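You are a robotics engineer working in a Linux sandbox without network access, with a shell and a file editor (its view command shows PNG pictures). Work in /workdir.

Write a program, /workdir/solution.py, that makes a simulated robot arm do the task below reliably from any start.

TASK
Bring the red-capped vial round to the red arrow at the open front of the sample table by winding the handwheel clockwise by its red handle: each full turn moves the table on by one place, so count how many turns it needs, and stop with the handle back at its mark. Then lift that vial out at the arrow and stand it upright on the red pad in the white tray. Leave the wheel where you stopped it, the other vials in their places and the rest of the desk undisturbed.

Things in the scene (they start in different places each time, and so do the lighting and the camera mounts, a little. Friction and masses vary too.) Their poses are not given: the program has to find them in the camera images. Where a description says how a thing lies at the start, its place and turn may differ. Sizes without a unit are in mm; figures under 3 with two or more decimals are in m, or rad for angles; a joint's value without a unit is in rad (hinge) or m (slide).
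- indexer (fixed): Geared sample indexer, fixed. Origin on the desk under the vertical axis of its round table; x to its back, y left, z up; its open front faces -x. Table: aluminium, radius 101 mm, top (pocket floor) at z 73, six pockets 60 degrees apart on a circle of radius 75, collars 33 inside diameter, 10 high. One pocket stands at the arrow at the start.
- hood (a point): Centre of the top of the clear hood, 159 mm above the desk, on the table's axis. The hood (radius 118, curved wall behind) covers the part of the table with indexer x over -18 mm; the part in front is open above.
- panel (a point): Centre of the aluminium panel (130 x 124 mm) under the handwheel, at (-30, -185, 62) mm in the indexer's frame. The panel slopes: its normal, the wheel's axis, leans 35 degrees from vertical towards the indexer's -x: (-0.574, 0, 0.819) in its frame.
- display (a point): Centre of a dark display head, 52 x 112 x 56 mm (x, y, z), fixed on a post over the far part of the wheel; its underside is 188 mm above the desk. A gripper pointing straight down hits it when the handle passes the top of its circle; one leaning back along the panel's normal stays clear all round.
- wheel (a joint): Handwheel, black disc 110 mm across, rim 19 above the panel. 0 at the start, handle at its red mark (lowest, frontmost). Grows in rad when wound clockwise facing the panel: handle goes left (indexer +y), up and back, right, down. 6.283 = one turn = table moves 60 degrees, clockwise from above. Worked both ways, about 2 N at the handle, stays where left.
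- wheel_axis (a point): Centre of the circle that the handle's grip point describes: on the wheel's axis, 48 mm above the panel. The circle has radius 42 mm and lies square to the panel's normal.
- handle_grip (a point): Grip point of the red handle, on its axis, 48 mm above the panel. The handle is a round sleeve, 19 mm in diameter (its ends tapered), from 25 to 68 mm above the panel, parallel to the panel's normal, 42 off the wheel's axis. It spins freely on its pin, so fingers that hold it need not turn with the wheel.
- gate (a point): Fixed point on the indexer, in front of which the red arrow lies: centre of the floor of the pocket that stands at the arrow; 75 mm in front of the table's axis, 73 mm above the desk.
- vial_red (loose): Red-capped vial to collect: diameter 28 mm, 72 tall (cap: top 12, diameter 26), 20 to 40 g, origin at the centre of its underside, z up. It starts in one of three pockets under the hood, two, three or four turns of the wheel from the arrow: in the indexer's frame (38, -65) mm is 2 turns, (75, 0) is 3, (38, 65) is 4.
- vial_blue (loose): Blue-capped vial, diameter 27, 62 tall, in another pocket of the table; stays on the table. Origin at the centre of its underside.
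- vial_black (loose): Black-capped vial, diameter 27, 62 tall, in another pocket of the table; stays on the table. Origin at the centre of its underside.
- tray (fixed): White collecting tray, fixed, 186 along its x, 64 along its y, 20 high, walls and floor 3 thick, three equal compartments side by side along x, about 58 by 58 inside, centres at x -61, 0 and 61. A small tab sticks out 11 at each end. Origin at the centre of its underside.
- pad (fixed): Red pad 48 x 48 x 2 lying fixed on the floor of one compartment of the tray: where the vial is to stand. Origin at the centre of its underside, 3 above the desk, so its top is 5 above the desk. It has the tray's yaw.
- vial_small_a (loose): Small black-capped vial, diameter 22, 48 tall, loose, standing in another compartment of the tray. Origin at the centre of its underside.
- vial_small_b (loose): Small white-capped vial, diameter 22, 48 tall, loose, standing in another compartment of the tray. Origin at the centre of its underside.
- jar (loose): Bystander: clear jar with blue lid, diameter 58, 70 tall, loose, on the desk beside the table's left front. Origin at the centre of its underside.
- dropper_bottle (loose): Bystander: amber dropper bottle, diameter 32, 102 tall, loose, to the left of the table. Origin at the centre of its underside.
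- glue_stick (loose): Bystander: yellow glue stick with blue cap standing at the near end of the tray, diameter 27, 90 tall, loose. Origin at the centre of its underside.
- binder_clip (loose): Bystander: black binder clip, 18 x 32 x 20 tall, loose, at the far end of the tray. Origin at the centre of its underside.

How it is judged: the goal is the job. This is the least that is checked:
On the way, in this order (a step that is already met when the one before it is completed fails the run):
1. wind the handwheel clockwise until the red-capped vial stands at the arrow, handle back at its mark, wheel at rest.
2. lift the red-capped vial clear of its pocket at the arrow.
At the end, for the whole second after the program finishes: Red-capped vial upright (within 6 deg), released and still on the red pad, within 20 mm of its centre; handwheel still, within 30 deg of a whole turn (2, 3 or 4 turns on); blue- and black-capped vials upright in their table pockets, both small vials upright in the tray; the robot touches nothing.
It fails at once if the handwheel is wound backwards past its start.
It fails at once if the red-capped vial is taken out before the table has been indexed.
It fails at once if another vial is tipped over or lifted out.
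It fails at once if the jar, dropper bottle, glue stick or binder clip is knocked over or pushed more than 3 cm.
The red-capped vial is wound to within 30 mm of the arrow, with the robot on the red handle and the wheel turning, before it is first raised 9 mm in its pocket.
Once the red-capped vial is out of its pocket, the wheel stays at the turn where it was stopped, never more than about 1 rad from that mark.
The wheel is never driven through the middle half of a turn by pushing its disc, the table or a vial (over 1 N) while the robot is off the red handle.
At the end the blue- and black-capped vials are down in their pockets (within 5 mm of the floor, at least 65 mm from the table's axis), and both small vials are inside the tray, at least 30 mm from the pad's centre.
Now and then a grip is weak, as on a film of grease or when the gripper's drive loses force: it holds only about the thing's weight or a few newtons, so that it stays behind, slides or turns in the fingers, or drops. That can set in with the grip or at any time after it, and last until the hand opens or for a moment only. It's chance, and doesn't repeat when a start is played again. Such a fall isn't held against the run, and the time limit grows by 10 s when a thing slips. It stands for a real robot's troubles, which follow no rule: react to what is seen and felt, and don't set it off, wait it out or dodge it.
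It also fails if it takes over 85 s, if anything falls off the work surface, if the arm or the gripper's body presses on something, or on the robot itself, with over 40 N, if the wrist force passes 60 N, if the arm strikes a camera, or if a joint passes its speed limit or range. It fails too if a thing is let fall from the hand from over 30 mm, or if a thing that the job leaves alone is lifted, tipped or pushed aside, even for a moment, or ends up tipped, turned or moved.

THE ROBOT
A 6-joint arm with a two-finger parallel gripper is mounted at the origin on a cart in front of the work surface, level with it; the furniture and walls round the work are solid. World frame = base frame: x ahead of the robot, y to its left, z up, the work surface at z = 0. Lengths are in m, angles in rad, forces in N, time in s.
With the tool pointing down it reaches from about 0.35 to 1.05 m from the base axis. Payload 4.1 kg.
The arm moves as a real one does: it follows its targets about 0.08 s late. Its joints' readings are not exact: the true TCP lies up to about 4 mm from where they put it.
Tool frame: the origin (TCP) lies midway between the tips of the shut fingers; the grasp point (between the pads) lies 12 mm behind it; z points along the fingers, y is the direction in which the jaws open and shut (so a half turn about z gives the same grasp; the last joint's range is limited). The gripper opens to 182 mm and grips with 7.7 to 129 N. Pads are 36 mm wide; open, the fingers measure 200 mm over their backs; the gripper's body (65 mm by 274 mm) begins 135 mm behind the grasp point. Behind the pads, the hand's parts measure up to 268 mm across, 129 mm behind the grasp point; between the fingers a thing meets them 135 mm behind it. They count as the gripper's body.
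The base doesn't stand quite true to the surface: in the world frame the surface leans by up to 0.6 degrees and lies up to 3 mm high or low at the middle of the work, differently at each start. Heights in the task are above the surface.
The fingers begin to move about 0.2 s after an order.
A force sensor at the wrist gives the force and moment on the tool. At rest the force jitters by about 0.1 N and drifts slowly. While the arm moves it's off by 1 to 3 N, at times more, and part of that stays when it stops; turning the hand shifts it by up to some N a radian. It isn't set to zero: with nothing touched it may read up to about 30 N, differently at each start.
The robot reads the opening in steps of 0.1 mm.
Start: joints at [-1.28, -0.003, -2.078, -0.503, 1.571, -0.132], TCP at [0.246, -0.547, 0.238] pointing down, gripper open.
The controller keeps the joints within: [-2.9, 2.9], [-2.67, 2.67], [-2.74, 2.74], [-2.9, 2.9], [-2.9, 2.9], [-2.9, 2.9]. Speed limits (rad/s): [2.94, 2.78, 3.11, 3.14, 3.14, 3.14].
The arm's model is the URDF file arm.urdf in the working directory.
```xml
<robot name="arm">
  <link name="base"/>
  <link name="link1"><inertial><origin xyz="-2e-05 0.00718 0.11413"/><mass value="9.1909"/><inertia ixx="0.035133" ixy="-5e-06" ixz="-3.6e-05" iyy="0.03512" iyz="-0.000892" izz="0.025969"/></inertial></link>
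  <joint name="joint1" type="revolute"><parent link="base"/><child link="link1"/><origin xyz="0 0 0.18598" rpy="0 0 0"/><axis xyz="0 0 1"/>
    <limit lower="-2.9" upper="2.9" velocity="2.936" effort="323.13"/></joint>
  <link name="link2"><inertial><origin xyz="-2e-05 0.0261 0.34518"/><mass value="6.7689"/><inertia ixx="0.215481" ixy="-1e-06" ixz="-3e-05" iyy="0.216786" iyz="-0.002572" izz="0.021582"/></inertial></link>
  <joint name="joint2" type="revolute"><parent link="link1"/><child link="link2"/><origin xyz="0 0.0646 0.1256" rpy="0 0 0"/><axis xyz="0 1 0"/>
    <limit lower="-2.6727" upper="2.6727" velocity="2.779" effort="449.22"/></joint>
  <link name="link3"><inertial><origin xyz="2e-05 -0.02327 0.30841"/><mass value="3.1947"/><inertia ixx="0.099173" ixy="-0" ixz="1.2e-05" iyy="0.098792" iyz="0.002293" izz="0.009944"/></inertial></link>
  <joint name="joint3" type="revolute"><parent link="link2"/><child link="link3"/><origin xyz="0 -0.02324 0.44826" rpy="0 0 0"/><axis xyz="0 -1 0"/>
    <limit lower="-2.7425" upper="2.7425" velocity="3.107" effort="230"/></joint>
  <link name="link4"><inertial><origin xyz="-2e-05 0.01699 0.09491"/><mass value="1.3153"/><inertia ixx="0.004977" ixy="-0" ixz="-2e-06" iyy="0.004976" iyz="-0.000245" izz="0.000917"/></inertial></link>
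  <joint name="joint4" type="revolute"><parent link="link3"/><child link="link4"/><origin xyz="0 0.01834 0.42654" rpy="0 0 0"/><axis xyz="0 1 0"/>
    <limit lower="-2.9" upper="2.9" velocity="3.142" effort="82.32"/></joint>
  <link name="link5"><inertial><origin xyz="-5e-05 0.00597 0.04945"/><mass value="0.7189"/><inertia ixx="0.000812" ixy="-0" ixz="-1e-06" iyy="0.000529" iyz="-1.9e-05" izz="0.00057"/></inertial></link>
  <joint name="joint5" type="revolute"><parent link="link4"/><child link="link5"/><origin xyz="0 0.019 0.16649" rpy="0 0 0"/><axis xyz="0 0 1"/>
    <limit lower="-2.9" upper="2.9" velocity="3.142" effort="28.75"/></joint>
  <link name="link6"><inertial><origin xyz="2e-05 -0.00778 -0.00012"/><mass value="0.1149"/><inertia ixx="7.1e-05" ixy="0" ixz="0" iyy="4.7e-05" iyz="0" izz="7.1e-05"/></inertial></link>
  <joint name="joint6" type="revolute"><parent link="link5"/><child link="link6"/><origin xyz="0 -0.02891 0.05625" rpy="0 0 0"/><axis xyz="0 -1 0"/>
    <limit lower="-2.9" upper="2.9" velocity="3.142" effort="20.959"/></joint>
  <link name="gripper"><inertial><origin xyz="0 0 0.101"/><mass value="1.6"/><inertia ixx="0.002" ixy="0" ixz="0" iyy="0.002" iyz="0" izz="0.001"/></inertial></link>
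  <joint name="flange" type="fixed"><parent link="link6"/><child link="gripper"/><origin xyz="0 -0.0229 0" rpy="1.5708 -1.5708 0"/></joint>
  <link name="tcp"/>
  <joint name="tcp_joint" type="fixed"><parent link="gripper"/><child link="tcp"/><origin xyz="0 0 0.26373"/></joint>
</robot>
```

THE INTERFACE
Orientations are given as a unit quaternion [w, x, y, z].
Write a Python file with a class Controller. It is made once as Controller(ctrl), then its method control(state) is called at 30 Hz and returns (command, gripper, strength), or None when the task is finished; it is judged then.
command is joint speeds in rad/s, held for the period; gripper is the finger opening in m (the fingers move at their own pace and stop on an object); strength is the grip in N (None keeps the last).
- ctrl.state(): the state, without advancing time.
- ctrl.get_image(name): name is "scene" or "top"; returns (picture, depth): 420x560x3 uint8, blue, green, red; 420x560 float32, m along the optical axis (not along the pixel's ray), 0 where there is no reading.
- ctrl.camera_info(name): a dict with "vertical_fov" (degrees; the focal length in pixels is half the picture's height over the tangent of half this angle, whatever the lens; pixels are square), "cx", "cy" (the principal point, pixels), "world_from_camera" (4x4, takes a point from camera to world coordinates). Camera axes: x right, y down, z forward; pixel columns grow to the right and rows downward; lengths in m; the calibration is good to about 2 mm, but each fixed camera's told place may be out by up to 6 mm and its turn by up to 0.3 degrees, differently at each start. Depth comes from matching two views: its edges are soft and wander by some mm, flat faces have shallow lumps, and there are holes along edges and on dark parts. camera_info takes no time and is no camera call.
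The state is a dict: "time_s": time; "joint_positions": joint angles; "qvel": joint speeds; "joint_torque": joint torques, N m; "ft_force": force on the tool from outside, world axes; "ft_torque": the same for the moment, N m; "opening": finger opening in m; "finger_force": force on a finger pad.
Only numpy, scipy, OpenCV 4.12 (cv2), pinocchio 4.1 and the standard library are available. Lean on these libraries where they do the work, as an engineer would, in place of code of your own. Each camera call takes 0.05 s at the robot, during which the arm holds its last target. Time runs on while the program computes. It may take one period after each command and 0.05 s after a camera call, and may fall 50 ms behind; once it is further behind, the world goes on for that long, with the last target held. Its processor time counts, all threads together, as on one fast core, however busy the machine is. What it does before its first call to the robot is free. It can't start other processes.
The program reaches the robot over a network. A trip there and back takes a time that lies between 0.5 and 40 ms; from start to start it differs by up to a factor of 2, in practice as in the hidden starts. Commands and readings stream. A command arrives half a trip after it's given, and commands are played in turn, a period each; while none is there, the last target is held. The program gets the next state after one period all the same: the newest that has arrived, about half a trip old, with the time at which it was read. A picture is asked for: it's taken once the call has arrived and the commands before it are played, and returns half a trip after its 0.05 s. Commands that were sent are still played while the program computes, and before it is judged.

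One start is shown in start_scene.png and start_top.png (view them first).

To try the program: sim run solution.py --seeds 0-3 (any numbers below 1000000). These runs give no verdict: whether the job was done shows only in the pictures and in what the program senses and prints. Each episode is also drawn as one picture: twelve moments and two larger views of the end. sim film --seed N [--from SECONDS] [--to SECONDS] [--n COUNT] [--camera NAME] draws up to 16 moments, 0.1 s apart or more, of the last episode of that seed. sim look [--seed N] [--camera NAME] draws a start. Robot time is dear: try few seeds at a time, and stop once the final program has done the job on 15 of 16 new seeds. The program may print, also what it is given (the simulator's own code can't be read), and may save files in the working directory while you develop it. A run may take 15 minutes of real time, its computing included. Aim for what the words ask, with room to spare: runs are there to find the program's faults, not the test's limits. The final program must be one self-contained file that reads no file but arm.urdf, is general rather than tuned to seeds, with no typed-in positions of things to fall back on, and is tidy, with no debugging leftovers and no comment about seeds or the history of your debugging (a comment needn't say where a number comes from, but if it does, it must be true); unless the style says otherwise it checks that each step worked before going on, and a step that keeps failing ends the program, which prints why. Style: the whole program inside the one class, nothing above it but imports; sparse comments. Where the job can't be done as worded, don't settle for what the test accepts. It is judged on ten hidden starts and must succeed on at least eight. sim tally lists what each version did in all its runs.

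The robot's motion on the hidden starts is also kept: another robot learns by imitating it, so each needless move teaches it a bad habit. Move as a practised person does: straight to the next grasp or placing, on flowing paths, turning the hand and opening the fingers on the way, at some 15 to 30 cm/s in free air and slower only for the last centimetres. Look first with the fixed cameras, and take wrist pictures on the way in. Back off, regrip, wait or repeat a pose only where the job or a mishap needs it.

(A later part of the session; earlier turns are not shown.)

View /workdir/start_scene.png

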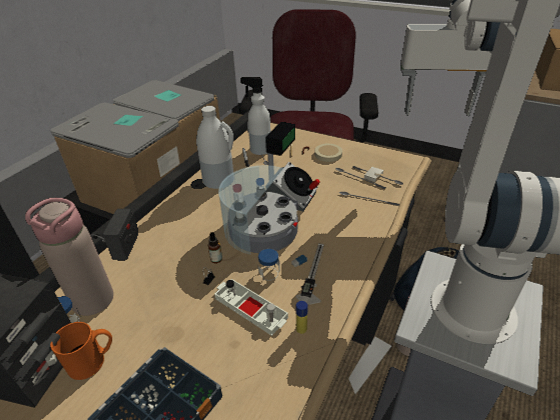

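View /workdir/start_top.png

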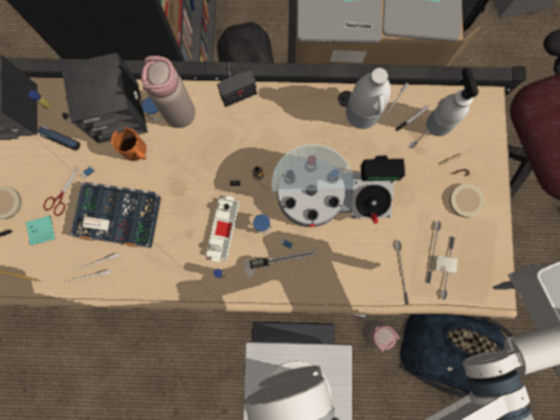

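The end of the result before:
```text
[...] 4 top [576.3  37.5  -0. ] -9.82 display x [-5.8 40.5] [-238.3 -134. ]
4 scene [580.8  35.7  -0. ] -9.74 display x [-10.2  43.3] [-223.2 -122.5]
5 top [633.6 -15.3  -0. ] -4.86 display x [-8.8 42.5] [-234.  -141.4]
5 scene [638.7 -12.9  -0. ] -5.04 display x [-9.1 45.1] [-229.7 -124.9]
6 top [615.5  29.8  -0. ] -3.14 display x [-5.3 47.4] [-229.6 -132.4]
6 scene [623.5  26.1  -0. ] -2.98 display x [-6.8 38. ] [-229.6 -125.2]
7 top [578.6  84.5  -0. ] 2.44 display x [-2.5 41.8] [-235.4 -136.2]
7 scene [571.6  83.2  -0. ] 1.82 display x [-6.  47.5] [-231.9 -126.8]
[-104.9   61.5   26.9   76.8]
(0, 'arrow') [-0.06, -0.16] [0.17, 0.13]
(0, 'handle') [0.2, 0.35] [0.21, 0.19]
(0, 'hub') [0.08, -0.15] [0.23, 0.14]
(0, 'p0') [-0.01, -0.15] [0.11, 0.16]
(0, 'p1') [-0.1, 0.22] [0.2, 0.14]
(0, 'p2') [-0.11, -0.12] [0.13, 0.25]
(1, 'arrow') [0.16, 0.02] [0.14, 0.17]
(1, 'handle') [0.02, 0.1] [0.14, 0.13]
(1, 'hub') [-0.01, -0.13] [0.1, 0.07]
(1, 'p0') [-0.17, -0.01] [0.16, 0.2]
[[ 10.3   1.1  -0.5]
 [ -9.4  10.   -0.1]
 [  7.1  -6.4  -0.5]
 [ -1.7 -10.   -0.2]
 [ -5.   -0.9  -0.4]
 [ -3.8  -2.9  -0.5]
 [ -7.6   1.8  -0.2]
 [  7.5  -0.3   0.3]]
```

```bash
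cd /workdir; cat > dev/base.py <<'E'
import cv2
import numpy as np
import pinocchio as pin
from scipy.optimize import least_squares
from scipy.spatial.transform import Rotation


class Controller:
    DT = 1 / 30
    UP = np.array([0.0, 0.0, 1.0])
    # Indexer frame
    NORMAL = np.array([-0.574, 0.0, 0.819])
    DOWNHILL = np.array([-0.819, 0.0, -0.574])
    LEFT = np.array([0.0, 1.0, 0.0])
    PANEL = np.array([-0.030, -0.185, 0.062])
    AXIS = PANEL + 0.048 * NORMAL
    CRANK = 0.042
    HANDLE = PANEL + 0.0465 * NORMAL + CRANK * DOWNHILL
    HUB = PANEL + 0.027 * NORMAL
    ARROW = np.array([-0.105, 0.0, 0.0615])
    GATE = np.array([-0.075, 0.0, 0.073])

    def __init__(self, ctrl):
        cv2.setNumThreads(1)
        self.ctrl = ctrl
        self.model = pin.buildModelFromUrdf("arm.urdf")
        self.data = self.model.createData()
        self.tcp = self.model.getFrameId("tcp")
        self.steps = self.job()

    def control(self, state):
        self.state = state
        try:
            return next(self.steps, None)
        except RuntimeError as why:
            print("Stopped:", why)
            return None

    def fk(self, q):
        pin.framesForwardKinematics(self.model, self.data, q)
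        pose = self.data.oMf[self.tcp]
        return pose.translation.copy(), pose.rotation.copy()

    def ik(self, p, R, q, rounds=3):
        for _ in range(rounds):
            p0, R0 = self.fk(q)
            J = pin.computeFrameJacobian(self.model, self.data, q, self.tcp, pin.LOCAL_WORLD_ALIGNED)
            e = np.r_[p - p0, pin.log3(R @ R0.T)]
            dq = np.linalg.solve(J.T @ J + 1e-5 * np.eye(6), J.T @ e)
            q = q + dq / max(1.0, np.abs(dq).max() / 0.4)
        return q

    def send(self, p, R):
        v = (self.ik(p, R, self.q) - self.q) / self.DT
        v /= max(1.0, np.max(np.abs(v) / (0.7 * self.model.velocityLimit)))
        self.q = self.q + v * self.DT
        self.p, self.R = p, R
        return v, self.opening, self.strength

    def hold(self, seconds):
        for _ in range(round(seconds / self.DT)):
            yield self.send(self.p, self.R)

    def path(self, legs, blend=0.45):
        R0 = self.R
        knots, times = [np.r_[self.p, 0, 0, 0]], [0.0]
        for p, R, speed in legs:
            knots.append(np.r_[p, pin.log3(R @ R0.T)])
            step = knots[-1] - knots[-2]
            times.append(times[-1] + max(np.linalg.norm(step[:3]) / speed, np.linalg.norm(step[3:]) / 1.1, 1e-3))
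        window = np.hanning(round(blend / self.DT) + 2)[1:-1]
        t = np.arange(2 - len(window), times[-1] / self.DT + len(window)) * self.DT
        rows = np.array([np.convolve(np.interp(t, times, k), window / window.sum(), "valid") for k in np.transpose(knots)]).T
        return [(row[:3], pin.exp3(row[3:]) @ R0) for row in rows]

    def move(self, legs, blend=0.45):
        for p, R in self.path(legs, blend):
            yield self.send(p, R)

    # Cameras
    def rays(self, cam, uv):
        xy = (np.asarray(uv, float) - cam["centre"]) / cam["f"]
        return np.concatenate([xy, np.ones_like(xy[..., :1])], -1) @ cam["R"].T

    def project(self, cam, points):
        c = (points - cam["o"]) @ cam["R"]
        return c[..., :2] / c[..., 2:] * cam["f"] + cam["centre"]

    def on_level(self, cam, uv, height):
        ray = self.rays(cam, uv)
        return cam["o"] + ray * (height - cam["o"][2]) / ray[..., 2:]

    def camera(self, name):
        info = self.ctrl.camera_info(name)
        T = np.array(info["world_from_camera"])
        image, depth = self.ctrl.get_image(name)
        cam = dict(name=name, R=T[:3, :3], o=T[:3, 3], centre=np.array([info["cx"], info["cy"]]), image=image, depth=depth,
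                   f=len(image) / 2 / np.tan(np.radians(info["vertical_fov"]) / 2))
        points = self.cloud(cam, 3)
        points = points[(np.abs(points[:, 2]) < 0.025) & (points[:, 0] > 0.3) & (np.linalg.norm(points, axis=1) < 0.85)]
        A, keep = np.c_[points[:, :2], np.ones(len(points))], slice(None)
        for band in (0.01, 0.006, 0.005, 0.005):
            plane = np.linalg.lstsq(A[keep], points[keep, 2], rcond=None)[0]
            keep = np.abs(points[:, 2] - A @ plane) < band
        cam["plane"] = plane
        tilt = pin.exp3(np.array([plane[1], -plane[0], 0.0]))
        cam["R"], cam["o"] = tilt.T @ cam["R"], tilt.T @ (cam["o"] - plane[2] * self.UP)
        cam["tilt"] = tilt
        return cam

    def cloud(self, cam, stride):
        v, u = np.nonzero(cam["depth"][::stride, ::stride])
        v, u = v * stride, u * stride
        return cam["o"] + self.rays(cam, np.c_[u, v]) * cam["depth"][v, u, None]

    def red_blobs(self, cam):
        b, g, r = cv2.split(cam["image"].astype(np.float32))
        mask = (r - 1.7 * np.maximum(b, g) > 12).astype(np.uint8)
        count, _, stats, centres = cv2.connectedComponentsWithStats(mask)
        return [(centres[i], stats[i, cv2.CC_STAT_AREA]) for i in range(1, count) if stats[i, cv2.CC_STAT_AREA] >= 3]

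    def yawed(self, angle):
        return pin.exp3(angle * self.UP)

    def find_indexer(self, cam):
        blobs = self.red_blobs(cam)
        span = (self.ARROW - self.HANDLE)[:2]
        probes = np.array([[x, y, 0.159] for x in (0.01, 0.06) for y in (-0.06, 0, 0.06)] + [[-0.06, y, 0.075] for y in (-0.04, 0.04)])
        best = (0, None)
        for arrow, small in blobs:
            for handle, large in blobs:
                h = self.on_level(cam, handle, self.HANDLE[2])
                seen = (self.on_level(cam, arrow, self.ARROW[2]) - h)[:2]
                if large <= small or abs(np.linalg.norm(seen) - np.linalg.norm(span)) > 0.015:
                    continue
                yaw = np.arctan2(seen[1], seen[0]) - np.arctan2(span[1], span[0])
                origin = h - self.yawed(yaw) @ self.HANDLE
                points = origin + probes @ self.yawed(yaw).T
                u, v = np.clip(np.round(self.project(cam, points)), 0, np.array(cam["depth"].shape[::-1]) - 1).astype(int).T
                score = np.sum(np.abs(cam["depth"][v, u] - (points - cam["o"]) @ cam["R"][:, 2]) < 0.025)
                if score > best[0]:
                    best = (score, (origin, yaw, arrow, handle))
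        if best[0] < 5:
            return None
        origin, yaw, arrow, handle = best[1]
        hub = self.bright_spot(cam, self.project(cam, origin + self.yawed(yaw) @ self.HUB))
        marks, pixels = np.array([self.ARROW, self.HANDLE, self.HUB]), np.array([arrow, handle, hub])
        fit = least_squares(lambda x: (self.project(cam, np.r_[x[:2], 0] + marks @ self.yawed(x[2]).T) - pixels).ravel(),
                            np.r_[origin[:2], yaw], loss="soft_l1", f_scale=0.5, x_scale=0.01)
        return np.r_[fit.x[:2], 0], fit.x[2]

    def bright_spot(self, cam, uv):
        grey = cv2.cvtColor(cam["image"], cv2.COLOR_BGR2GRAY)
        offsets = np.stack(np.meshgrid(np.arange(-4, 5), np.arange(-4, 5)), -1)
        for _ in range(3):
            patch = cv2.getRectSubPix(grey, (9, 9), tuple(map(float, uv)), patchType=cv2.CV_32F)
            weight = np.clip(patch - (patch.max() + patch.min()) / 2, 1e-6, None)
            uv = uv + np.tensordot(weight, offsets, 2) / weight.sum()
        return uv

    def survey(self):
        self.cams = [self.camera(name) for name in ("top", "scene")]
        found = [self.find_indexer(cam) for cam in self.cams]
        seen = [cam["tilt"] @ f[0] + cam["plane"][2] * self.UP for cam, f in zip(self.cams, found)]
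        print('seen', np.round(np.array(seen)*1e3,1).tolist(), np.degrees([f[1] for f in found]))
        self.origin = np.mean(seen, 0)
        self.origin[2] *= 0.3
        self.frame = self.yawed(np.mean([f[1] for f in found]))
E
cat > dev/e1_job.py <<'E'

    def job(self):
        import pickle
        self.log=[]
        send=self.send
        def logged(p,R):
            s=self.state
            self.log.append(dict(s,p=p.copy(),pm=self.fk(s['joint_positions'])[0],qc=self.q.copy(),cmd_open=self.opening,tag=self.tag))
            return send(p,R)
        self.send=logged; self.tag='go'
        self.q=np.array(self.state['joint_positions']);self.p,self.R=self.fk(self.q)
        self.survey()
        F=self.frame;n=F@self.NORMAL;d=F@self.DOWNHILL;l=F@self.LEFT
        R=np.c_[np.cross(-l,-n),-l,-n];R=pin.exp3(pin.log3(R)); R=Rotation.from_matrix(np.c_[np.cross(-l,-n),-l,-n]).as_matrix()
        c=self.origin+F@self.AXIS-0.012*n
        g=c+self.CRANK*d
        self.opening,self.strength=0.05,20
        yield from self.move([(g+0.10*n,R,0.25),(g+0.03*n,R,0.15),(g,R,0.07)])
        self.tag='rest'
        yield from self.hold(0.4)
        f0=self.state['ft_force'].copy()
        self.tag='close'
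        for i in range(45):
            self.opening=max(0,self.opening-0.04*self.DT)
            yield self.send(self.p,R)
        self.tag='probe'
        for dd in (0.001,-0.001,0):
            yield from self.move([(g+dd*d,R,0.05)],0.1)
            yield from self.hold(0.4)
        self.tag='crank'
        th=0;w=0
        while th<4*np.pi:
            w=min(w+2*self.DT,1.5 if th<2*np.pi else 2.8,np.sqrt(2*4*(4*np.pi-th))+0.05);th+=w*self.DT
            f=self.state['ft_force']-f0
            r=self.fk(self.state['joint_positions'])[0]-c;r-=n*(r@n);r/=np.linalg.norm(r)
            c=c+(r*(f@r)+n*(f@n)*0.3)*0.0003*self.DT
            if np.linalg.norm(f)>35: print('force');break
            yield self.send(c+self.CRANK*(np.cos(th)*d+np.sin(th)*l),R)
        self.tag='end'
        yield from self.hold(0.5)
        self.opening=0.05
        yield from self.hold(0.8)
        pickle.dump(dict(log=self.log,n=n,d=d,l=l,g=g,f0=f0,c=c,im=[self.ctrl.get_image(k) for k in ('top','scene')]),open('/workdir/data/e1_%d.pkl'%round(self.origin[0]*1e3),'wb'))
E
cat dev/base.py dev/e1_job.py > dev/e1.py; sim run dev/e1.py --seeds 1; ls data pics
```

```text
seed 1: ran (10.67 s, 0.13 s of it while the program computed)
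  peaks (forces smoothed over 0.04 s; joint_speed as a share of its limit): {'wrist_N': 34.3, 'joint_speed': 0.36}
  printed:
    seen [[616.5, 95.3, -1.0], [627.3, 85.2, -9.9]] [11.0189821  10.64937823]
    force
seed 1 drawn, picture: /workdir/pics/film_9_1.png
1 run
data:
e1_622.pkl
s0.pkl
s1.pkl
s2.pkl
s3.pkl
s4.pkl
s5.pkl
s6.pkl
s7.pkl

pics:
d.png
film_9_1.png
look_1.png
o.png
scene_0.png
scene_1.png
top_0.png
top_1.png
```

```bash
cd /workdir; cat > dev/l1.py <<'E'
import pickle,numpy as np,sys
np.set_printoptions(precision=1,suppress=True,linewidth=200,floatmode='fixed')
D=pickle.load(open(sys.argv[1],'rb'));B=np.c_[D['d'],D['l'],D['n']]
for i,s in enumerate(D['log']):
    if s['tag']=='go' and i%4: continue
    print('%.2f'%s['time_s'],s['tag'],'cmd',(s['p']-D['g'])@B*1e3,'m',(s['pm']-D['g'])@B*1e3,'f',(s['ft_force']-D['f0'])@B,'o %.1f %.1f ff %.1f'%(s['cmd_open']*1e3,s['opening']*1e3,s['finger_force']))
print(D['log'][-1]['qc'].tolist())
E
python3 dev/l1.py data/e1_622.pkl
```

View /workdir/pics/film_9_1.png

```text
0.00 go cmd [ 231.9 -370.0  372.6] m [ 231.9 -370.0  372.7] f [ 0.3 -3.2 -0.8] o 50.0 182.2 ff 0.0
0.38 go cmd [ 230.1 -367.0  370.4] m [ 231.9 -370.0  372.6] f [ 0.5 -3.2 -0.8] o 50.0 182.2 ff 0.0
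0.51 go cmd [ 221.6 -353.5  360.5] m [ 230.6 -368.7  373.0] f [ 0.3 -4.0  1.4] o 50.0 173.7 ff 0.0
0.64 go cmd [ 207.5 -331.1  344.0] m [ 221.5 -353.2  361.5] f [ 1.6 -4.1 -1.2] o 50.0 142.9 ff 0.0
0.78 go cmd [ 192.5 -307.1  326.3] m [ 207.0 -329.0  344.1] f [ 1.2 -2.0 -2.9] o 50.0 109.7 ff 0.0
0.91 go cmd [ 177.5 -283.1  308.7] m [ 191.5 -304.7  326.4] f [ 0.6 -1.3 -1.7] o 50.0 76.3 ff 0.0
1.04 go cmd [ 162.5 -259.2  291.0] m [ 176.3 -281.0  308.7] f [-0.7 -2.9  1.3] o 50.0 52.4 ff 0.0
1.18 go cmd [ 147.5 -235.2  273.4] m [ 161.1 -257.3  291.0] f [ 2.5 -2.3 -1.2] o 50.0 50.1 ff 0.0
1.31 go cmd [ 132.4 -211.3  255.7] m [ 145.9 -233.6  273.3] f [-0.9 -1.4  1.3] o 50.0 50.0 ff 0.0
1.44 go cmd [ 117.4 -187.3  238.0] m [ 130.7 -209.9  255.6] f [-2.0 -1.5 -3.3] o 50.0 50.0 ff 0.0
1.57 go cmd [ 102.4 -163.4  220.4] m [ 115.3 -186.3  238.2] f [ 0.8 -0.4 -2.1] o 50.0 50.0 ff 0.0
1.71 go cmd [  87.4 -139.4  202.7] m [  98.1 -163.3  222.7] f [ 0.9 -2.0 -0.3] o 50.0 50.0 ff 0.0
1.84 go cmd [  72.4 -115.4  185.1] m [  82.5 -139.8  205.2] f [-2.4 -0.8  1.8] o 50.0 50.0 ff 0.0
1.98 go cmd [ 57.3 -91.5 167.4] m [  67.2 -116.1  187.4] f [-0.7 -0.5  0.1] o 50.0 50.0 ff 0.0
2.11 go cmd [ 42.3 -67.5 149.8] m [ 50.4 -93.9 170.2] f [ 1.9  1.1 -0.8] o 50.0 50.0 ff 0.0
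2.24 go cmd [ 27.3 -43.6 132.1] m [ 24.0 -80.0 156.3] f [-2.2 -0.4 -1.9] o 50.0 50.0 ff 0.0
2.38 go cmd [ 12.8 -20.4 114.4] m [  3.2 -60.7 138.7] f [-1.7 -0.3  1.2] o 50.0 50.0 ff 0.0
2.51 go cmd [ 3.0 -4.7 95.9] m [ -9.5 -36.9 118.3] f [-1.6  1.3  1.0] o 50.0 50.0 ff 0.0
2.64 go cmd [ 0.1 -0.2 76.4] m [-13.3 -18.9  96.8] f [-1.1  0.8  0.2] o 50.0 50.0 ff 0.0
2.77 go cmd [-0.0 -0.0 56.4] m [-16.3 -13.8  75.8] f [-0.5 -0.1  1.6] o 50.0 50.0 ff 0.0
2.91 go cmd [-0.0 -0.0 37.9] m [-17.1 -13.0  55.3] f [ 0.3 -0.9  0.1] o 50.0 50.0 ff 0.0
3.04 go cmd [-0.0  0.0 24.2] m [-16.6 -12.8  36.6] f [ 0.5 -1.2 -0.6] o 50.0 50.0 ff 0.0
3.17 go cmd [-0.0 -0.0 14.3] m [-16.6 -12.6  23.3] f [-0.2 -0.8 -0.4] o 50.0 50.0 ff 0.0
3.31 go cmd [-0.0 -0.0  5.8] m [-17.9 -13.6  13.7] f [0.2 0.3 0.1] o 50.0 50.0 ff 0.0
3.44 go cmd [-0.0 -0.0  1.0] m [-18.6 -14.0   4.3] f [-0.9 -0.8  0.5] o 50.0 50.0 ff 0.0
3.58 go cmd [-0.0  0.0  0.0] m [-18.3 -13.6  -0.9] f [-0.1 -0.4 -0.8] o 50.0 50.0 ff 0.0
3.64 rest cmd [-0.0 -0.0 -0.0] m [-18.4 -13.6  -1.4] f [-0.3 -0.3 -0.8] o 50.0 50.0 ff 0.0
3.67 rest cmd [-0.0 -0.0 -0.0] m [-18.5 -13.6  -1.3] f [-0.3 -0.5  0.1] o 50.0 50.0 ff 0.0
3.71 rest cmd [-0.0 -0.0 -0.0] m [-18.5 -13.7  -1.3] f [-0.2 -0.3 -0.3] o 50.0 50.0 ff 0.0
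3.74 rest cmd [-0.0 -0.0 -0.0] m [-18.5 -13.7  -1.3] f [-0.3 -0.2 -0.1] o 50.0 50.0 ff 0.0
3.77 rest cmd [-0.0 -0.0 -0.0] m [-18.5 -13.7  -1.3] f [-0.2 -0.3 -0.1] o 50.0 50.0 ff 0.0
3.81 rest cmd [-0.0 -0.0 -0.0] m [-18.5 -13.7  -1.3] f [ 0.2 -0.2 -0.2] o 50.0 50.0 ff 0.0
3.84 rest cmd [-0.0 -0.0 -0.0] m [-18.4 -13.7  -1.3] f [-0.1 -0.3 -0.1] o 50.0 50.0 ff 0.0
3.88 rest cmd [-0.0 -0.0 -0.0] m [-18.5 -13.8  -1.3] f [-0.1  0.1 -0.3] o 50.0 50.0 ff 0.0
3.91 rest cmd [-0.0 -0.0 -0.0] m [-18.5 -13.8  -1.3] f [-0.1 -0.2  0.1] o 50.0 50.0 ff 0.0
3.94 rest cmd [-0.0 -0.0 -0.0] m [-18.4 -13.8  -1.3] f [-0.1 -0.2 -0.2] o 50.0 50.0 ff 0.0
3.98 rest cmd [-0.0 -0.0 -0.0] m [-18.4 -13.8  -1.3] f [-0.0 -0.1 -0.1] o 50.0 50.0 ff 0.0
4.01 rest cmd [-0.0 -0.0 -0.0] m [-18.4 -13.8  -1.3] f [ 0.0  0.1 -0.2] o 50.0 50.0 ff 0.0
4.04 close cmd [-0.0 -0.0 -0.0] m [-18.4 -13.8  -1.3] f [0.0 0.0 0.0] o 48.7 50.0 ff 0.0
4.08 close cmd [-0.0 -0.0 -0.0] m [-18.4 -13.8  -1.3] f [ 0.0 -0.2 -0.3] o 47.3 50.0 ff 0.0
4.11 close cmd [-0.0 -0.0 -0.0] m [-18.4 -13.8  -1.3] f [-0.3 -0.1 -0.3] o 46.0 50.0 ff 0.0
4.14 close cmd [-0.0 -0.0 -0.0] m [-18.4 -13.8  -1.3] f [-0.1  0.0 -0.1] o 44.7 50.0 ff 0.0
4.17 close cmd [-0.0 -0.0 -0.0] m [-18.4 -13.8  -1.3] f [-0.1 -0.2 -0.2] o 43.3 50.0 ff 0.0
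4.21 close cmd [-0.0 -0.0 -0.0] m [-18.4 -13.8  -1.3] f [-0.0 -0.2 -0.2] o 42.0 50.0 ff 0.0
4.24 close cmd [-0.0 -0.0 -0.0] m [-18.4 -13.8  -1.3] f [-0.1  0.0 -0.1] o 40.7 50.0 ff 0.0
4.28 close cmd [-0.0 -0.0 -0.0] m [-18.4 -13.8  -1.3] f [ 0.1 -0.1 -0.2] o 39.3 49.3 ff 0.0
4.31 close cmd [-0.0 -0.0 -0.0] m [-18.4 -13.8  -1.3] f [-0.0 -0.3 -0.1] o 38.0 48.4 ff 0.0
4.34 close cmd [-0.0 -0.0 -0.0] m [-18.4 -13.8  -1.3] f [ 0.0 -0.2 -0.3] o 36.7 47.2 ff 0.0
4.38 close cmd [-0.0 -0.0 -0.0] m [-18.4 -13.8  -1.3] f [-0.1 -0.0 -0.2] o 35.3 45.9 ff 0.0
4.41 close cmd [-0.0 -0.0 -0.0] m [-18.4 -13.8  -1.3] f [-0.0 -0.2  0.1] o 34.0 44.6 ff 0.0
4.44 close cmd [-0.0 -0.0 -0.0] m [-18.4 -13.8  -1.3] f [-0.0 -0.2 -0.1] o 32.7 43.3 ff 0.0
4.47 close cmd [-0.0 -0.0 -0.0] m [-18.4 -13.8  -1.3] f [-0.0 -0.2 -0.1] o 31.3 42.0 ff 0.0
4.51 close cmd [-0.0 -0.0 -0.0] m [-18.4 -13.8  -1.3] f [ 0.0 -0.2 -0.2] o 30.0 40.6 ff 0.0
4.54 close cmd [-0.0 -0.0 -0.0] m [-18.4 -13.8  -1.3] f [ 0.2 -0.1 -0.1] o 28.7 39.3 ff 0.0
4.58 close cmd [-0.0 -0.0 -0.0] m [-18.5 -13.9  -1.3] f [-0.1  0.0 -0.2] o 27.3 38.0 ff 0.0
4.61 close cmd [-0.0 -0.0 -0.0] m [-18.6 -14.0  -1.3] f [-0.2 -0.2 -0.0] o 26.0 36.7 ff 0.0
4.64 close cmd [-0.0 -0.0 -0.0] m [-18.9 -14.2  -1.3] f [-0.4  0.3  0.3] o 24.7 35.3 ff 0.7
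4.67 close cmd [-0.0 -0.0 -0.0] m [-19.1 -14.3  -1.3] f [-0.3  0.4  0.6] o 23.3 34.0 ff 0.9
4.71 close cmd [-0.0 -0.0 -0.0] m [-19.1 -14.3  -1.3] f [-0.7  0.9  0.5] o 22.0 32.7 ff 1.0
4.74 close cmd [-0.0 -0.0 -0.0] m [-19.2 -14.3  -1.3] f [-0.8  1.3  0.3] o 20.7 31.4 ff 0.9
4.78 close cmd [-0.0 -0.0 -0.0] m [-19.2 -14.3  -1.3] f [-0.7  1.5  0.5] o 19.3 30.0 ff 0.9
4.81 close cmd [-0.0 -0.0 -0.0] m [-19.2 -14.3  -1.3] f [-0.6  1.4  0.3] o 18.0 28.7 ff 0.9
4.84 close cmd [-0.0 -0.0 -0.0] m [-19.2 -14.3  -1.3] f [-0.7  1.3  0.1] o 16.7 27.4 ff 0.9
4.88 close cmd [-0.0 -0.0 -0.0] m [-19.2 -14.3  -1.3] f [-0.8  1.5  0.1] o 15.3 26.0 ff 1.0
4.91 close cmd [-0.0 -0.0 -0.0] m [-19.1 -14.3  -1.3] f [-0.6  1.4  0.0] o 14.0 24.7 ff 1.0
4.94 close cmd [-0.0 -0.0 -0.0] m [-19.1 -14.3  -1.3] f [-0.9  1.4 -0.3] o 12.7 23.4 ff 1.0
4.97 close cmd [-0.0 -0.0 -0.0] m [-19.2 -14.3  -1.3] f [-0.6  1.2 -0.1] o 11.3 21.9 ff 1.0
5.01 close cmd [-0.0 -0.0 -0.0] m [-19.1 -14.3  -1.3] f [-0.5  1.5 -0.3] o 10.0 20.6 ff 1.0
5.04 close cmd [-0.0 -0.0 -0.0] m [-19.2 -14.3  -1.3] f [-0.7  1.4 -0.2] o 8.7 19.4 ff 1.0
5.08 close cmd [-0.0 -0.0 -0.0] m [-19.2 -14.4  -1.3] f [-0.7  1.1 -0.8] o 7.3 18.1 ff 2.1
5.11 close cmd [-0.0 -0.0 -0.0] m [-19.1 -14.3  -1.3] f [-0.8  0.7 -1.1] o 6.0 17.3 ff 19.6
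5.14 close cmd [-0.0 -0.0 -0.0] m [-19.1 -14.3  -1.3] f [-0.7  0.7 -1.0] o 4.7 17.3 ff 19.6
5.17 close cmd [-0.0 -0.0 -0.0] m [-19.1 -14.3  -1.4] f [-0.6  0.9 -1.1] o 3.3 17.3 ff 19.6
5.21 close cmd [-0.0 -0.0 -0.0] m [-19.1 -14.3  -1.3] f [-0.7  0.7 -1.0] o 2.0 17.3 ff 19.6
5.24 close cmd [-0.0 -0.0 -0.0] m [-19.2 -14.3  -1.3] f [-0.4  0.9 -0.9] o 0.7 17.3 ff 19.6
5.28 close cmd [-0.0 -0.0 -0.0] m [-19.1 -14.3  -1.3] f [-1.0  0.9 -1.0] o 0.0 17.3 ff 19.6
5.31 close cmd [-0.0 -0.0 -0.0] m [-19.1 -14.3  -1.3] f [-0.6  0.9 -1.0] o 0.0 17.3 ff 19.6
5.34 close cmd [-0.0 -0.0 -0.0] m [-19.2 -14.3  -1.3] f [-0.7  0.9 -1.1] o 0.0 17.3 ff 19.6
5.38 close cmd [-0.0 -0.0 -0.0] m [-19.1 -14.3  -1.4] f [-0.5  0.8 -1.2] o 0.0 17.3 ff 19.6
5.41 close cmd [-0.0 -0.0 -0.0] m [-19.1 -14.3  -1.3] f [-0.6  0.7 -1.1] o 0.0 17.3 ff 19.6
5.44 close cmd [-0.0 -0.0 -0.0] m [-19.1 -14.3  -1.4] f [-0.9  0.8 -0.9] o 0.0 17.3 ff 19.6
5.47 close cmd [-0.0 -0.0 -0.0] m [-19.2 -14.3  -1.3] f [-0.5  1.0 -1.1] o 0.0 17.3 ff 19.6
5.51 close cmd [-0.0 -0.0 -0.0] m [-19.2 -14.3  -1.3] f [-0.7  0.8 -1.1] o 0.0 17.3 ff 19.6
5.54 probe cmd [ 0.3 -0.0 -0.0] m [-19.2 -14.4  -1.3] f [-1.0  1.0 -1.0] o 0.0 17.3 ff 19.6
5.58 probe cmd [ 0.8 -0.0 -0.0] m [-19.1 -14.3  -1.3] f [-0.5  0.8 -1.0] o 0.0 17.3 ff 19.6
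5.61 probe cmd [1.0 0.0 0.0] m [-19.1 -14.3  -1.4] f [-0.7  0.8 -0.9] o 0.0 17.3 ff 19.6
5.64 probe cmd [1.0 0.0 0.0] m [-19.2 -14.4  -1.3] f [ 1.7  1.0 -5.7] o 0.0 17.3 ff 19.3
5.67 probe cmd [1.0 0.0 0.0] m [-19.3 -14.4  -1.2] f [ 2.7  0.6 -7.6] o 0.0 17.3 ff 19.2
5.71 probe cmd [1.0 0.0 0.0] m [-19.3 -14.4  -1.2] f [ 2.6  0.3 -7.0] o 0.0 17.3 ff 19.3
5.74 probe cmd [1.0 0.0 0.0] m [-19.2 -14.4  -1.2] f [ 2.4  0.4 -6.5] o 0.0 17.3 ff 19.3
5.78 probe cmd [1.0 0.0 0.0] m [-19.3 -14.4  -1.2] f [ 2.3  0.5 -5.9] o 0.0 17.3 ff 19.3
5.81 probe cmd [1.0 0.0 0.0] m [-19.3 -14.4  -1.2] f [ 2.2  0.2 -5.8] o 0.0 17.3 ff 19.3
5.84 probe cmd [1.0 0.0 0.0] m [-19.3 -14.4  -1.2] f [ 1.7 -0.0 -5.8] o 0.0 17.3 ff 19.3
5.88 probe cmd [1.0 0.0 0.0] m [-19.2 -14.4  -1.2] f [ 2.0  0.0 -5.4] o 0.0 17.3 ff 19.3
5.91 probe cmd [1.0 0.0 0.0] m [-19.2 -14.4  -1.2] f [ 1.8  0.2 -5.4] o 0.0 17.3 ff 19.3
5.94 probe cmd [1.0 0.0 0.0] m [-19.3 -14.4  -1.2] f [ 1.6  0.2 -4.8] o 0.0 17.3 ff 19.4
5.97 probe cmd [1.0 0.0 0.0] m [-19.2 -14.4  -1.2] f [ 1.5  0.1 -4.6] o 0.0 17.3 ff 19.4
6.01 probe cmd [1.0 0.0 0.0] m [-19.2 -14.4  -1.3] f [ 1.3  0.0 -4.5] o 0.0 17.3 ff 19.4
6.04 probe cmd [0.6 0.0 0.0] m [-19.2 -14.4  -1.2] f [ 1.0 -0.2 -4.1] o 0.0 17.3 ff 19.4
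6.08 probe cmd [-0.3  0.0  0.0] m [-19.2 -14.4  -1.3] f [ 0.8 -0.2 -3.6] o 0.0 17.3 ff 19.4
6.11 probe cmd [-0.9 -0.0 -0.0] m [-19.2 -14.4  -1.3] f [ 0.9 -0.1 -3.7] o 0.0 17.3 ff 19.4
6.14 probe cmd [-1.0 -0.0 -0.0] m [-19.2 -14.4  -1.3] f [ 1.0 -0.2 -3.7] o 0.0 17.3 ff 19.4
6.17 probe cmd [-1.0 -0.0 -0.0] m [-19.2 -14.4  -1.3] f [ 1.0 -0.1 -3.7] o 0.0 17.3 ff 19.4
6.21 probe cmd [-1.0 -0.0 -0.0] m [-19.2 -14.4  -1.3] f [ 0.7 -0.2 -3.7] o 0.0 17.3 ff 19.4
6.24 probe cmd [-1.0 -0.0 -0.0] m [-19.2 -14.4  -1.3] f [ 0.8 -0.3 -3.8] o 0.0 17.3 ff 19.4
6.28 probe cmd [-1.0 -0.0 -0.0] m [-19.2 -14.4  -1.3] f [ 0.8 -0.2 -3.6] o 0.0 17.3 ff 19.4
6.31 probe cmd [-1.0 -0.0 -0.0] m [-19.2 -14.4  -1.3] f [ 0.6 -0.3 -3.7] o 0.0 17.3 ff 19.4
6.34 probe cmd [-1.0 -0.0 -0.0] m [-19.1 -14.4  -1.3] f [-1.2 -1.0 -0.3] o 0.0 17.3 ff 19.7
6.38 probe cmd [-1.0 -0.0 -0.0] m [-19.1 -14.4  -1.3] f [-1.3 -0.9 -0.4] o 0.0 17.3 ff 19.7
6.41 probe cmd [-1.0 -0.0 -0.0] m [-19.1 -14.4  -1.3] f [-1.1 -1.2 -1.0] o 0.0 17.3 ff 19.6
6.44 probe cmd [-1.0 -0.0 -0.0] m [-19.2 -14.4  -1.3] f [-0.8 -0.9 -2.2] o 0.0 17.3 ff 19.6
6.47 probe cmd [-1.0 -0.0 -0.0] m [-19.2 -14.4  -1.3] f [-0.5 -0.9 -3.2] o 0.0 17.3 ff 19.5
6.51 probe cmd [-1.0 -0.0 -0.0] m [-19.2 -14.4  -1.3] f [-0.0 -0.9 -4.1] o 0.0 17.3 ff 19.5
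6.54 probe cmd [-1.0 -0.0 -0.0] m [-19.2 -14.4  -1.3] f [ 0.7 -0.6 -4.7] o 0.0 17.3 ff 19.5
6.58 probe cmd [-0.8  0.0  0.0] m [-19.2 -14.4  -1.3] f [ 0.9 -0.4 -5.0] o 0.0 17.3 ff 19.4
6.61 probe cmd [-0.3  0.0  0.0] m [-19.2 -14.5  -1.2] f [ 0.0  0.9 -6.5] o 0.0 17.3 ff 19.5
6.64 probe cmd [0.0 0.0 0.0] m [-19.2 -14.5  -1.2] f [ 0.3  1.0 -7.1] o 0.0 17.3 ff 19.5
6.67 probe cmd [0.0 0.0 0.0] m [-19.2 -14.5  -1.2] f [ 0.3  0.9 -7.4] o 0.0 17.3 ff 19.5
6.71 probe cmd [0.0 0.0 0.0] m [-19.2 -14.5  -1.2] f [ 0.3  1.1 -7.1] o 0.0 17.3 ff 19.5
6.74 probe cmd [0.0 0.0 0.0] m [-19.2 -14.5  -1.2] f [ 0.3  1.0 -7.2] o 0.0 17.3 ff 19.5
6.78 probe cmd [0.0 0.0 0.0] m [-19.2 -14.5  -1.3] f [ 0.1  1.0 -7.2] o 0.0 17.3 ff 19.5
6.81 probe cmd [0.0 0.0 0.0] m [-19.2 -14.5  -1.2] f [ 0.2  1.2 -7.4] o 0.0 17.3 ff 19.5
6.84 probe cmd [0.0 0.0 0.0] m [-19.2 -14.5  -1.2] f [ 0.5  1.0 -7.1] o 0.0 17.3 ff 19.5
6.88 probe cmd [0.0 0.0 0.0] m [-19.2 -14.5  -1.2] f [ 0.3  1.2 -7.2] o 0.0 17.3 ff 19.5
6.91 probe cmd [0.0 0.0 0.0] m [-19.2 -14.5  -1.2] f [ 0.2  1.0 -7.1] o 0.0 17.3 ff 19.5
6.94 probe cmd [0.0 0.0 0.0] m [-19.2 -14.5  -1.3] f [ 0.2  1.2 -7.4] o 0.0 17.3 ff 19.5
6.97 probe cmd [0.0 0.0 0.0] m [-19.2 -14.5  -1.2] f [ 0.5  1.0 -7.1] o 0.0 17.3 ff 19.5
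7.01 probe cmd [0.0 0.0 0.0] m [-19.2 -14.5  -1.3] f [ 0.3  0.8 -7.2] o 0.0 17.3 ff 19.5
7.04 probe cmd [0.0 0.0 0.0] m [-19.2 -14.5  -1.3] f [ 0.3  1.1 -7.2] o 0.0 17.3 ff 19.5
7.08 crank cmd [-0.0  0.1 -0.0] m [-19.2 -14.5  -1.3] f [ 0.2  1.1 -7.0] o 0.0 17.3 ff 19.5
7.11 crank cmd [-0.0  0.3 -0.0] m [-19.2 -14.4  -1.2] f [ 0.1  1.2 -7.2] o 0.0 17.3 ff 19.5
7.14 crank cmd [-0.0  0.6 -0.1] m [-19.2 -14.5  -1.2] f [ 0.2  0.9 -7.3] o 0.0 17.3 ff 19.5
7.17 crank cmd [-0.0  0.9 -0.1] m [-19.2 -14.5  -1.2] f [ 0.2  1.1 -7.3] o 0.0 17.3 ff 19.5
7.21 crank cmd [-0.0  1.4 -0.1] m [-19.2 -14.5  -1.2] f [ 0.3  0.9 -7.1] o 0.0 17.3 ff 19.5
7.24 crank cmd [-0.1  2.0 -0.1] m [-19.2 -14.5  -1.2] f [ 0.4  0.8 -7.3] o 0.0 17.3 ff 19.5
7.28 crank cmd [-0.1  2.6 -0.2] m [-19.3 -14.4  -1.2] f [ 3.4 -1.0 -9.1] o 0.0 17.3 ff 19.2
7.31 crank cmd [-0.1  3.3 -0.2] m [-19.3 -14.4  -1.2] f [  5.0  -0.7 -10.4] o 0.0 17.3 ff 19.0
7.34 crank cmd [-0.1  4.1 -0.2] m [-19.4 -14.3  -1.2] f [  6.5  -2.4 -10.0] o 0.0 17.3 ff 18.9
7.38 crank cmd [-0.1  5.0 -0.2] m [-19.4 -14.2  -1.2] f [ 8.4 -4.0 -8.7] o 0.0 17.3 ff 18.7
7.41 crank cmd [-0.2  6.0 -0.3] m [-19.4 -14.0  -1.3] f [11.3 -5.0 -4.6] o 0.0 17.3 ff 18.3
7.44 crank cmd [-0.2  7.0 -0.3] m [-19.3 -13.5  -1.3] f [12.0 -4.8 -1.4] o 0.0 17.3 ff 18.3
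7.47 crank cmd [-0.3  8.1 -0.3] m [-19.2 -12.7  -1.4] f [12.0 -4.8  0.9] o 0.0 17.3 ff 18.2
7.51 crank cmd [-0.5  9.3 -0.3] m [-19.1 -11.7  -1.4] f [12.8 -5.0  2.6] o 0.0 17.3 ff 18.2
7.54 crank cmd [-0.7 10.6 -0.2] m [-18.9 -10.6  -1.4] f [13.9 -4.2  3.7] o 0.0 17.3 ff 18.1
7.58 crank cmd [-1.0 12.0 -0.2] m [-18.8  -9.4  -1.5] f [14.6 -4.1  4.7] o 0.0 17.3 ff 18.0
7.61 crank cmd [-1.3 13.5 -0.2] m [-18.8  -8.2  -1.5] f [16.1 -3.6  5.5] o 0.0 17.3 ff 17.9
7.64 crank cmd [-1.8 15.0 -0.2] m [-18.7  -6.9  -1.6] f [17.2 -3.6  7.6] o 0.0 17.3 ff 17.7
7.67 crank cmd [-2.3 16.6 -0.2] m [-18.8  -5.5  -1.6] f [18.4 -3.7  8.6] o 0.0 17.3 ff 17.6
7.71 crank cmd [-2.9 18.2 -0.1] m [-18.9  -4.0  -1.7] f [19.6 -2.3 10.4] o 0.0 17.3 ff 17.4
7.74 crank cmd [-3.6 19.9 -0.1] m [-19.0  -2.4  -1.7] f [21.0 -2.0 13.2] o 0.0 17.3 ff 17.2
7.78 crank cmd [-4.4 21.7 -0.1] m [-19.3  -0.7  -1.8] f [22.2 -1.4 13.2] o 0.0 17.3 ff 16.9
7.81 crank cmd [-5.4 23.5 -0.0] m [-19.7   1.3  -1.8] f [22.1  0.9 14.2] o 0.0 17.2 ff 17.3
7.84 crank cmd [-6.4 25.2  0.0] m [-20.2   3.4  -2.0] f [22.4  2.4 16.8] o 0.0 17.2 ff 17.2
7.88 crank cmd [-7.5 26.9  0.1] m [-20.9   5.6  -2.1] f [22.8  3.4 21.3] o 0.0 17.1 ff 17.2
7.91 crank cmd [-8.8 28.5  0.2] m [-21.7   7.9  -2.3] f [19.6  3.2 24.1] o 0.0 17.0 ff 17.5
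7.94 crank cmd [-10.1  30.1   0.3] m [-22.7  10.2  -2.5] f [17.1  3.6 29.8] o 0.0 17.0 ff 17.7
7.97 end cmd [-10.1  30.1   0.3] m [-23.7  12.4  -2.7] f [15.8  4.9 31.7] o 0.0 16.9 ff 17.9
8.01 end cmd [-10.1  30.1   0.3] m [-25.0  14.5  -2.7] f [15.0  5.4 29.0] o 0.0 16.8 ff 18.0
8.04 end cmd [-10.1  30.1   0.3] m [-26.3  16.5  -2.7] f [17.1  8.2 22.2] o 0.0 16.8 ff 17.8
8.07 end cmd [-10.1  30.1   0.3] m [-27.2  17.9  -2.5] f [16.4 10.3 16.1] o 0.0 16.8 ff 17.8
8.11 end cmd [-10.1  30.1   0.3] m [-27.7  18.6  -2.5] f [15.5  9.9 13.2] o 0.0 16.8 ff 17.9
8.14 end cmd [-10.1  30.1   0.3] m [-27.9  18.8  -2.5] f [14.6  9.1 14.0] o 0.0 16.8 ff 18.0
8.18 end cmd [-10.1  30.1   0.3] m [-27.8  18.8  -2.5] f [14.7  9.0 14.2] o 0.0 16.8 ff 18.0
8.21 end cmd [-10.1  30.1   0.3] m [-27.9  18.8  -2.5] f [15.0  8.9 14.0] o 0.0 16.8 ff 18.0
8.24 end cmd [-10.1  30.1   0.3] m [-27.9  18.8  -2.5] f [14.9  8.8 14.2] o 0.0 16.8 ff 18.0
8.28 end cmd [-10.1  30.1   0.3] m [-27.8  18.8  -2.5] f [15.0  8.8 14.0] o 0.0 16.8 ff 18.0
8.31 end cmd [-10.1  30.1   0.3] m [-27.8  18.8  -2.5] f [14.7  8.9 14.1] o 0.0 16.8 ff 18.0
8.34 end cmd [-10.1  30.1   0.3] m [-27.8  18.8  -2.5] f [14.5  8.7 13.9] o 0.0 16.8 ff 18.0
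8.38 end cmd [-10.1  30.1   0.3] m [-27.8  18.8  -2.5] f [14.9  8.9 14.1] o 0.0 16.8 ff 18.0
8.41 end cmd [-10.1  30.1   0.3] m [-27.8  18.8  -2.5] f [14.8  9.0 14.1] o 0.0 16.8 ff 18.0
8.44 end cmd [-10.1  30.1   0.3] m [-27.8  18.8  -2.5] f [14.9  9.0 14.1] o 0.0 16.8 ff 18.0
8.47 end cmd [-10.1  30.1   0.3] m [-27.8  18.8  -2.5] f [14.7  8.7 13.9] o 50.0 16.8 ff 18.0
8.51 end cmd [-10.1  30.1   0.3] m [-27.8  18.8  -2.5] f [14.7  8.7 14.2] o 50.0 16.8 ff 18.0
8.54 end cmd [-10.1  30.1   0.3] m [-27.8  18.8  -2.5] f [14.8  8.9 14.0] o 50.0 16.8 ff 18.0
8.57 end cmd [-10.1  30.1   0.3] m [-27.8  18.8  -2.5] f [14.9  8.7 14.1] o 50.0 16.8 ff 18.0
8.61 end cmd [-10.1  30.1   0.3] m [-27.9  18.8  -2.5] f [14.7  8.8 14.2] o 50.0 16.8 ff 18.0
8.64 end cmd [-10.1  30.1   0.3] m [-27.8  18.8  -2.5] f [14.8  8.8 14.2] o 50.0 16.8 ff 18.0
8.68 end cmd [-10.1  30.1   0.3] m [-27.8  18.8  -2.5] f [14.7  8.8 14.1] o 50.0 16.8 ff 18.0
8.71 end cmd [-10.1  30.1   0.3] m [-28.0  18.7  -2.5] f [0.9 0.0 2.0] o 50.0 19.6 ff 0.0
8.74 end cmd [-10.1  30.1   0.3] m [-28.0  18.7  -2.5] f [-0.7 -0.8  1.2] o 50.0 25.1 ff 0.0
8.78 end cmd [-10.1  30.1   0.3] m [-28.1  18.6  -2.5] f [-0.4 -0.6  0.3] o 50.0 32.2 ff 0.0
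8.81 end cmd [-10.1  30.1   0.3] m [-28.1  18.7  -2.5] f [-0.4 -0.1  0.1] o 50.0 39.9 ff 0.0
8.84 end cmd [-10.1  30.1   0.3] m [-28.1  18.6  -2.4] f [-0.3 -0.5  0.1] o 50.0 45.0 ff 0.0
8.88 end cmd [-10.1  30.1   0.3] m [-28.3  18.6  -2.3] f [-0.0 -0.4  0.2] o 50.0 47.6 ff 0.0
8.91 end cmd [-10.1  30.1   0.3] m [-28.6  18.5  -2.1] f [ 0.6 -0.4  0.0] o 50.0 48.7 ff 0.0
8.94 end cmd [-10.1  30.1   0.3] m [-28.9  18.4  -1.8] f [ 0.4 -0.3  0.1] o 50.0 49.4 ff 0.0
8.97 end cmd [-10.1  30.1   0.3] m [-29.2  18.3  -1.6] f [ 0.5 -0.3  0.1] o 50.0 49.7 ff 0.0
9.01 end cmd [-10.1  30.1   0.3] m [-29.5  18.3  -1.4] f [ 0.3 -0.4 -0.1] o 50.0 49.8 ff 0.0
9.04 end cmd [-10.1  30.1   0.3] m [-29.7  18.2  -1.2] f [ 0.1 -0.6 -0.2] o 50.0 49.9 ff 0.0
9.07 end cmd [-10.1  30.1   0.3] m [-29.9  18.1  -1.1] f [ 0.1 -0.6  0.0] o 50.0 49.9 ff 0.0
9.11 end cmd [-10.1  30.1   0.3] m [-30.0  18.1  -1.0] f [-0.1 -0.9  0.0] o 50.0 50.0 ff 0.0
9.14 end cmd [-10.1  30.1   0.3] m [-30.1  18.1  -0.9] f [-0.3 -0.4  0.2] o 50.0 50.0 ff 0.0
9.18 end cmd [-10.1  30.1   0.3] m [-30.2  18.0  -0.8] f [-0.3 -0.7  0.0] o 50.0 50.0 ff 0.0
9.21 end cmd [-10.1  30.1   0.3] m [-30.3  18.1  -0.8] f [-0.2 -0.6  0.3] o 50.0 50.0 ff 0.0
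9.24 end cmd [-10.1  30.1   0.3] m [-30.3  18.0  -0.8] f [-0.2 -0.4  0.1] o 50.0 50.0 ff 0.0
[-0.4626650027561014, 0.7587841395917998, -2.6146091701532943, -2.3109478979316416, 1.9263774631236075, -0.558463572813617]
```

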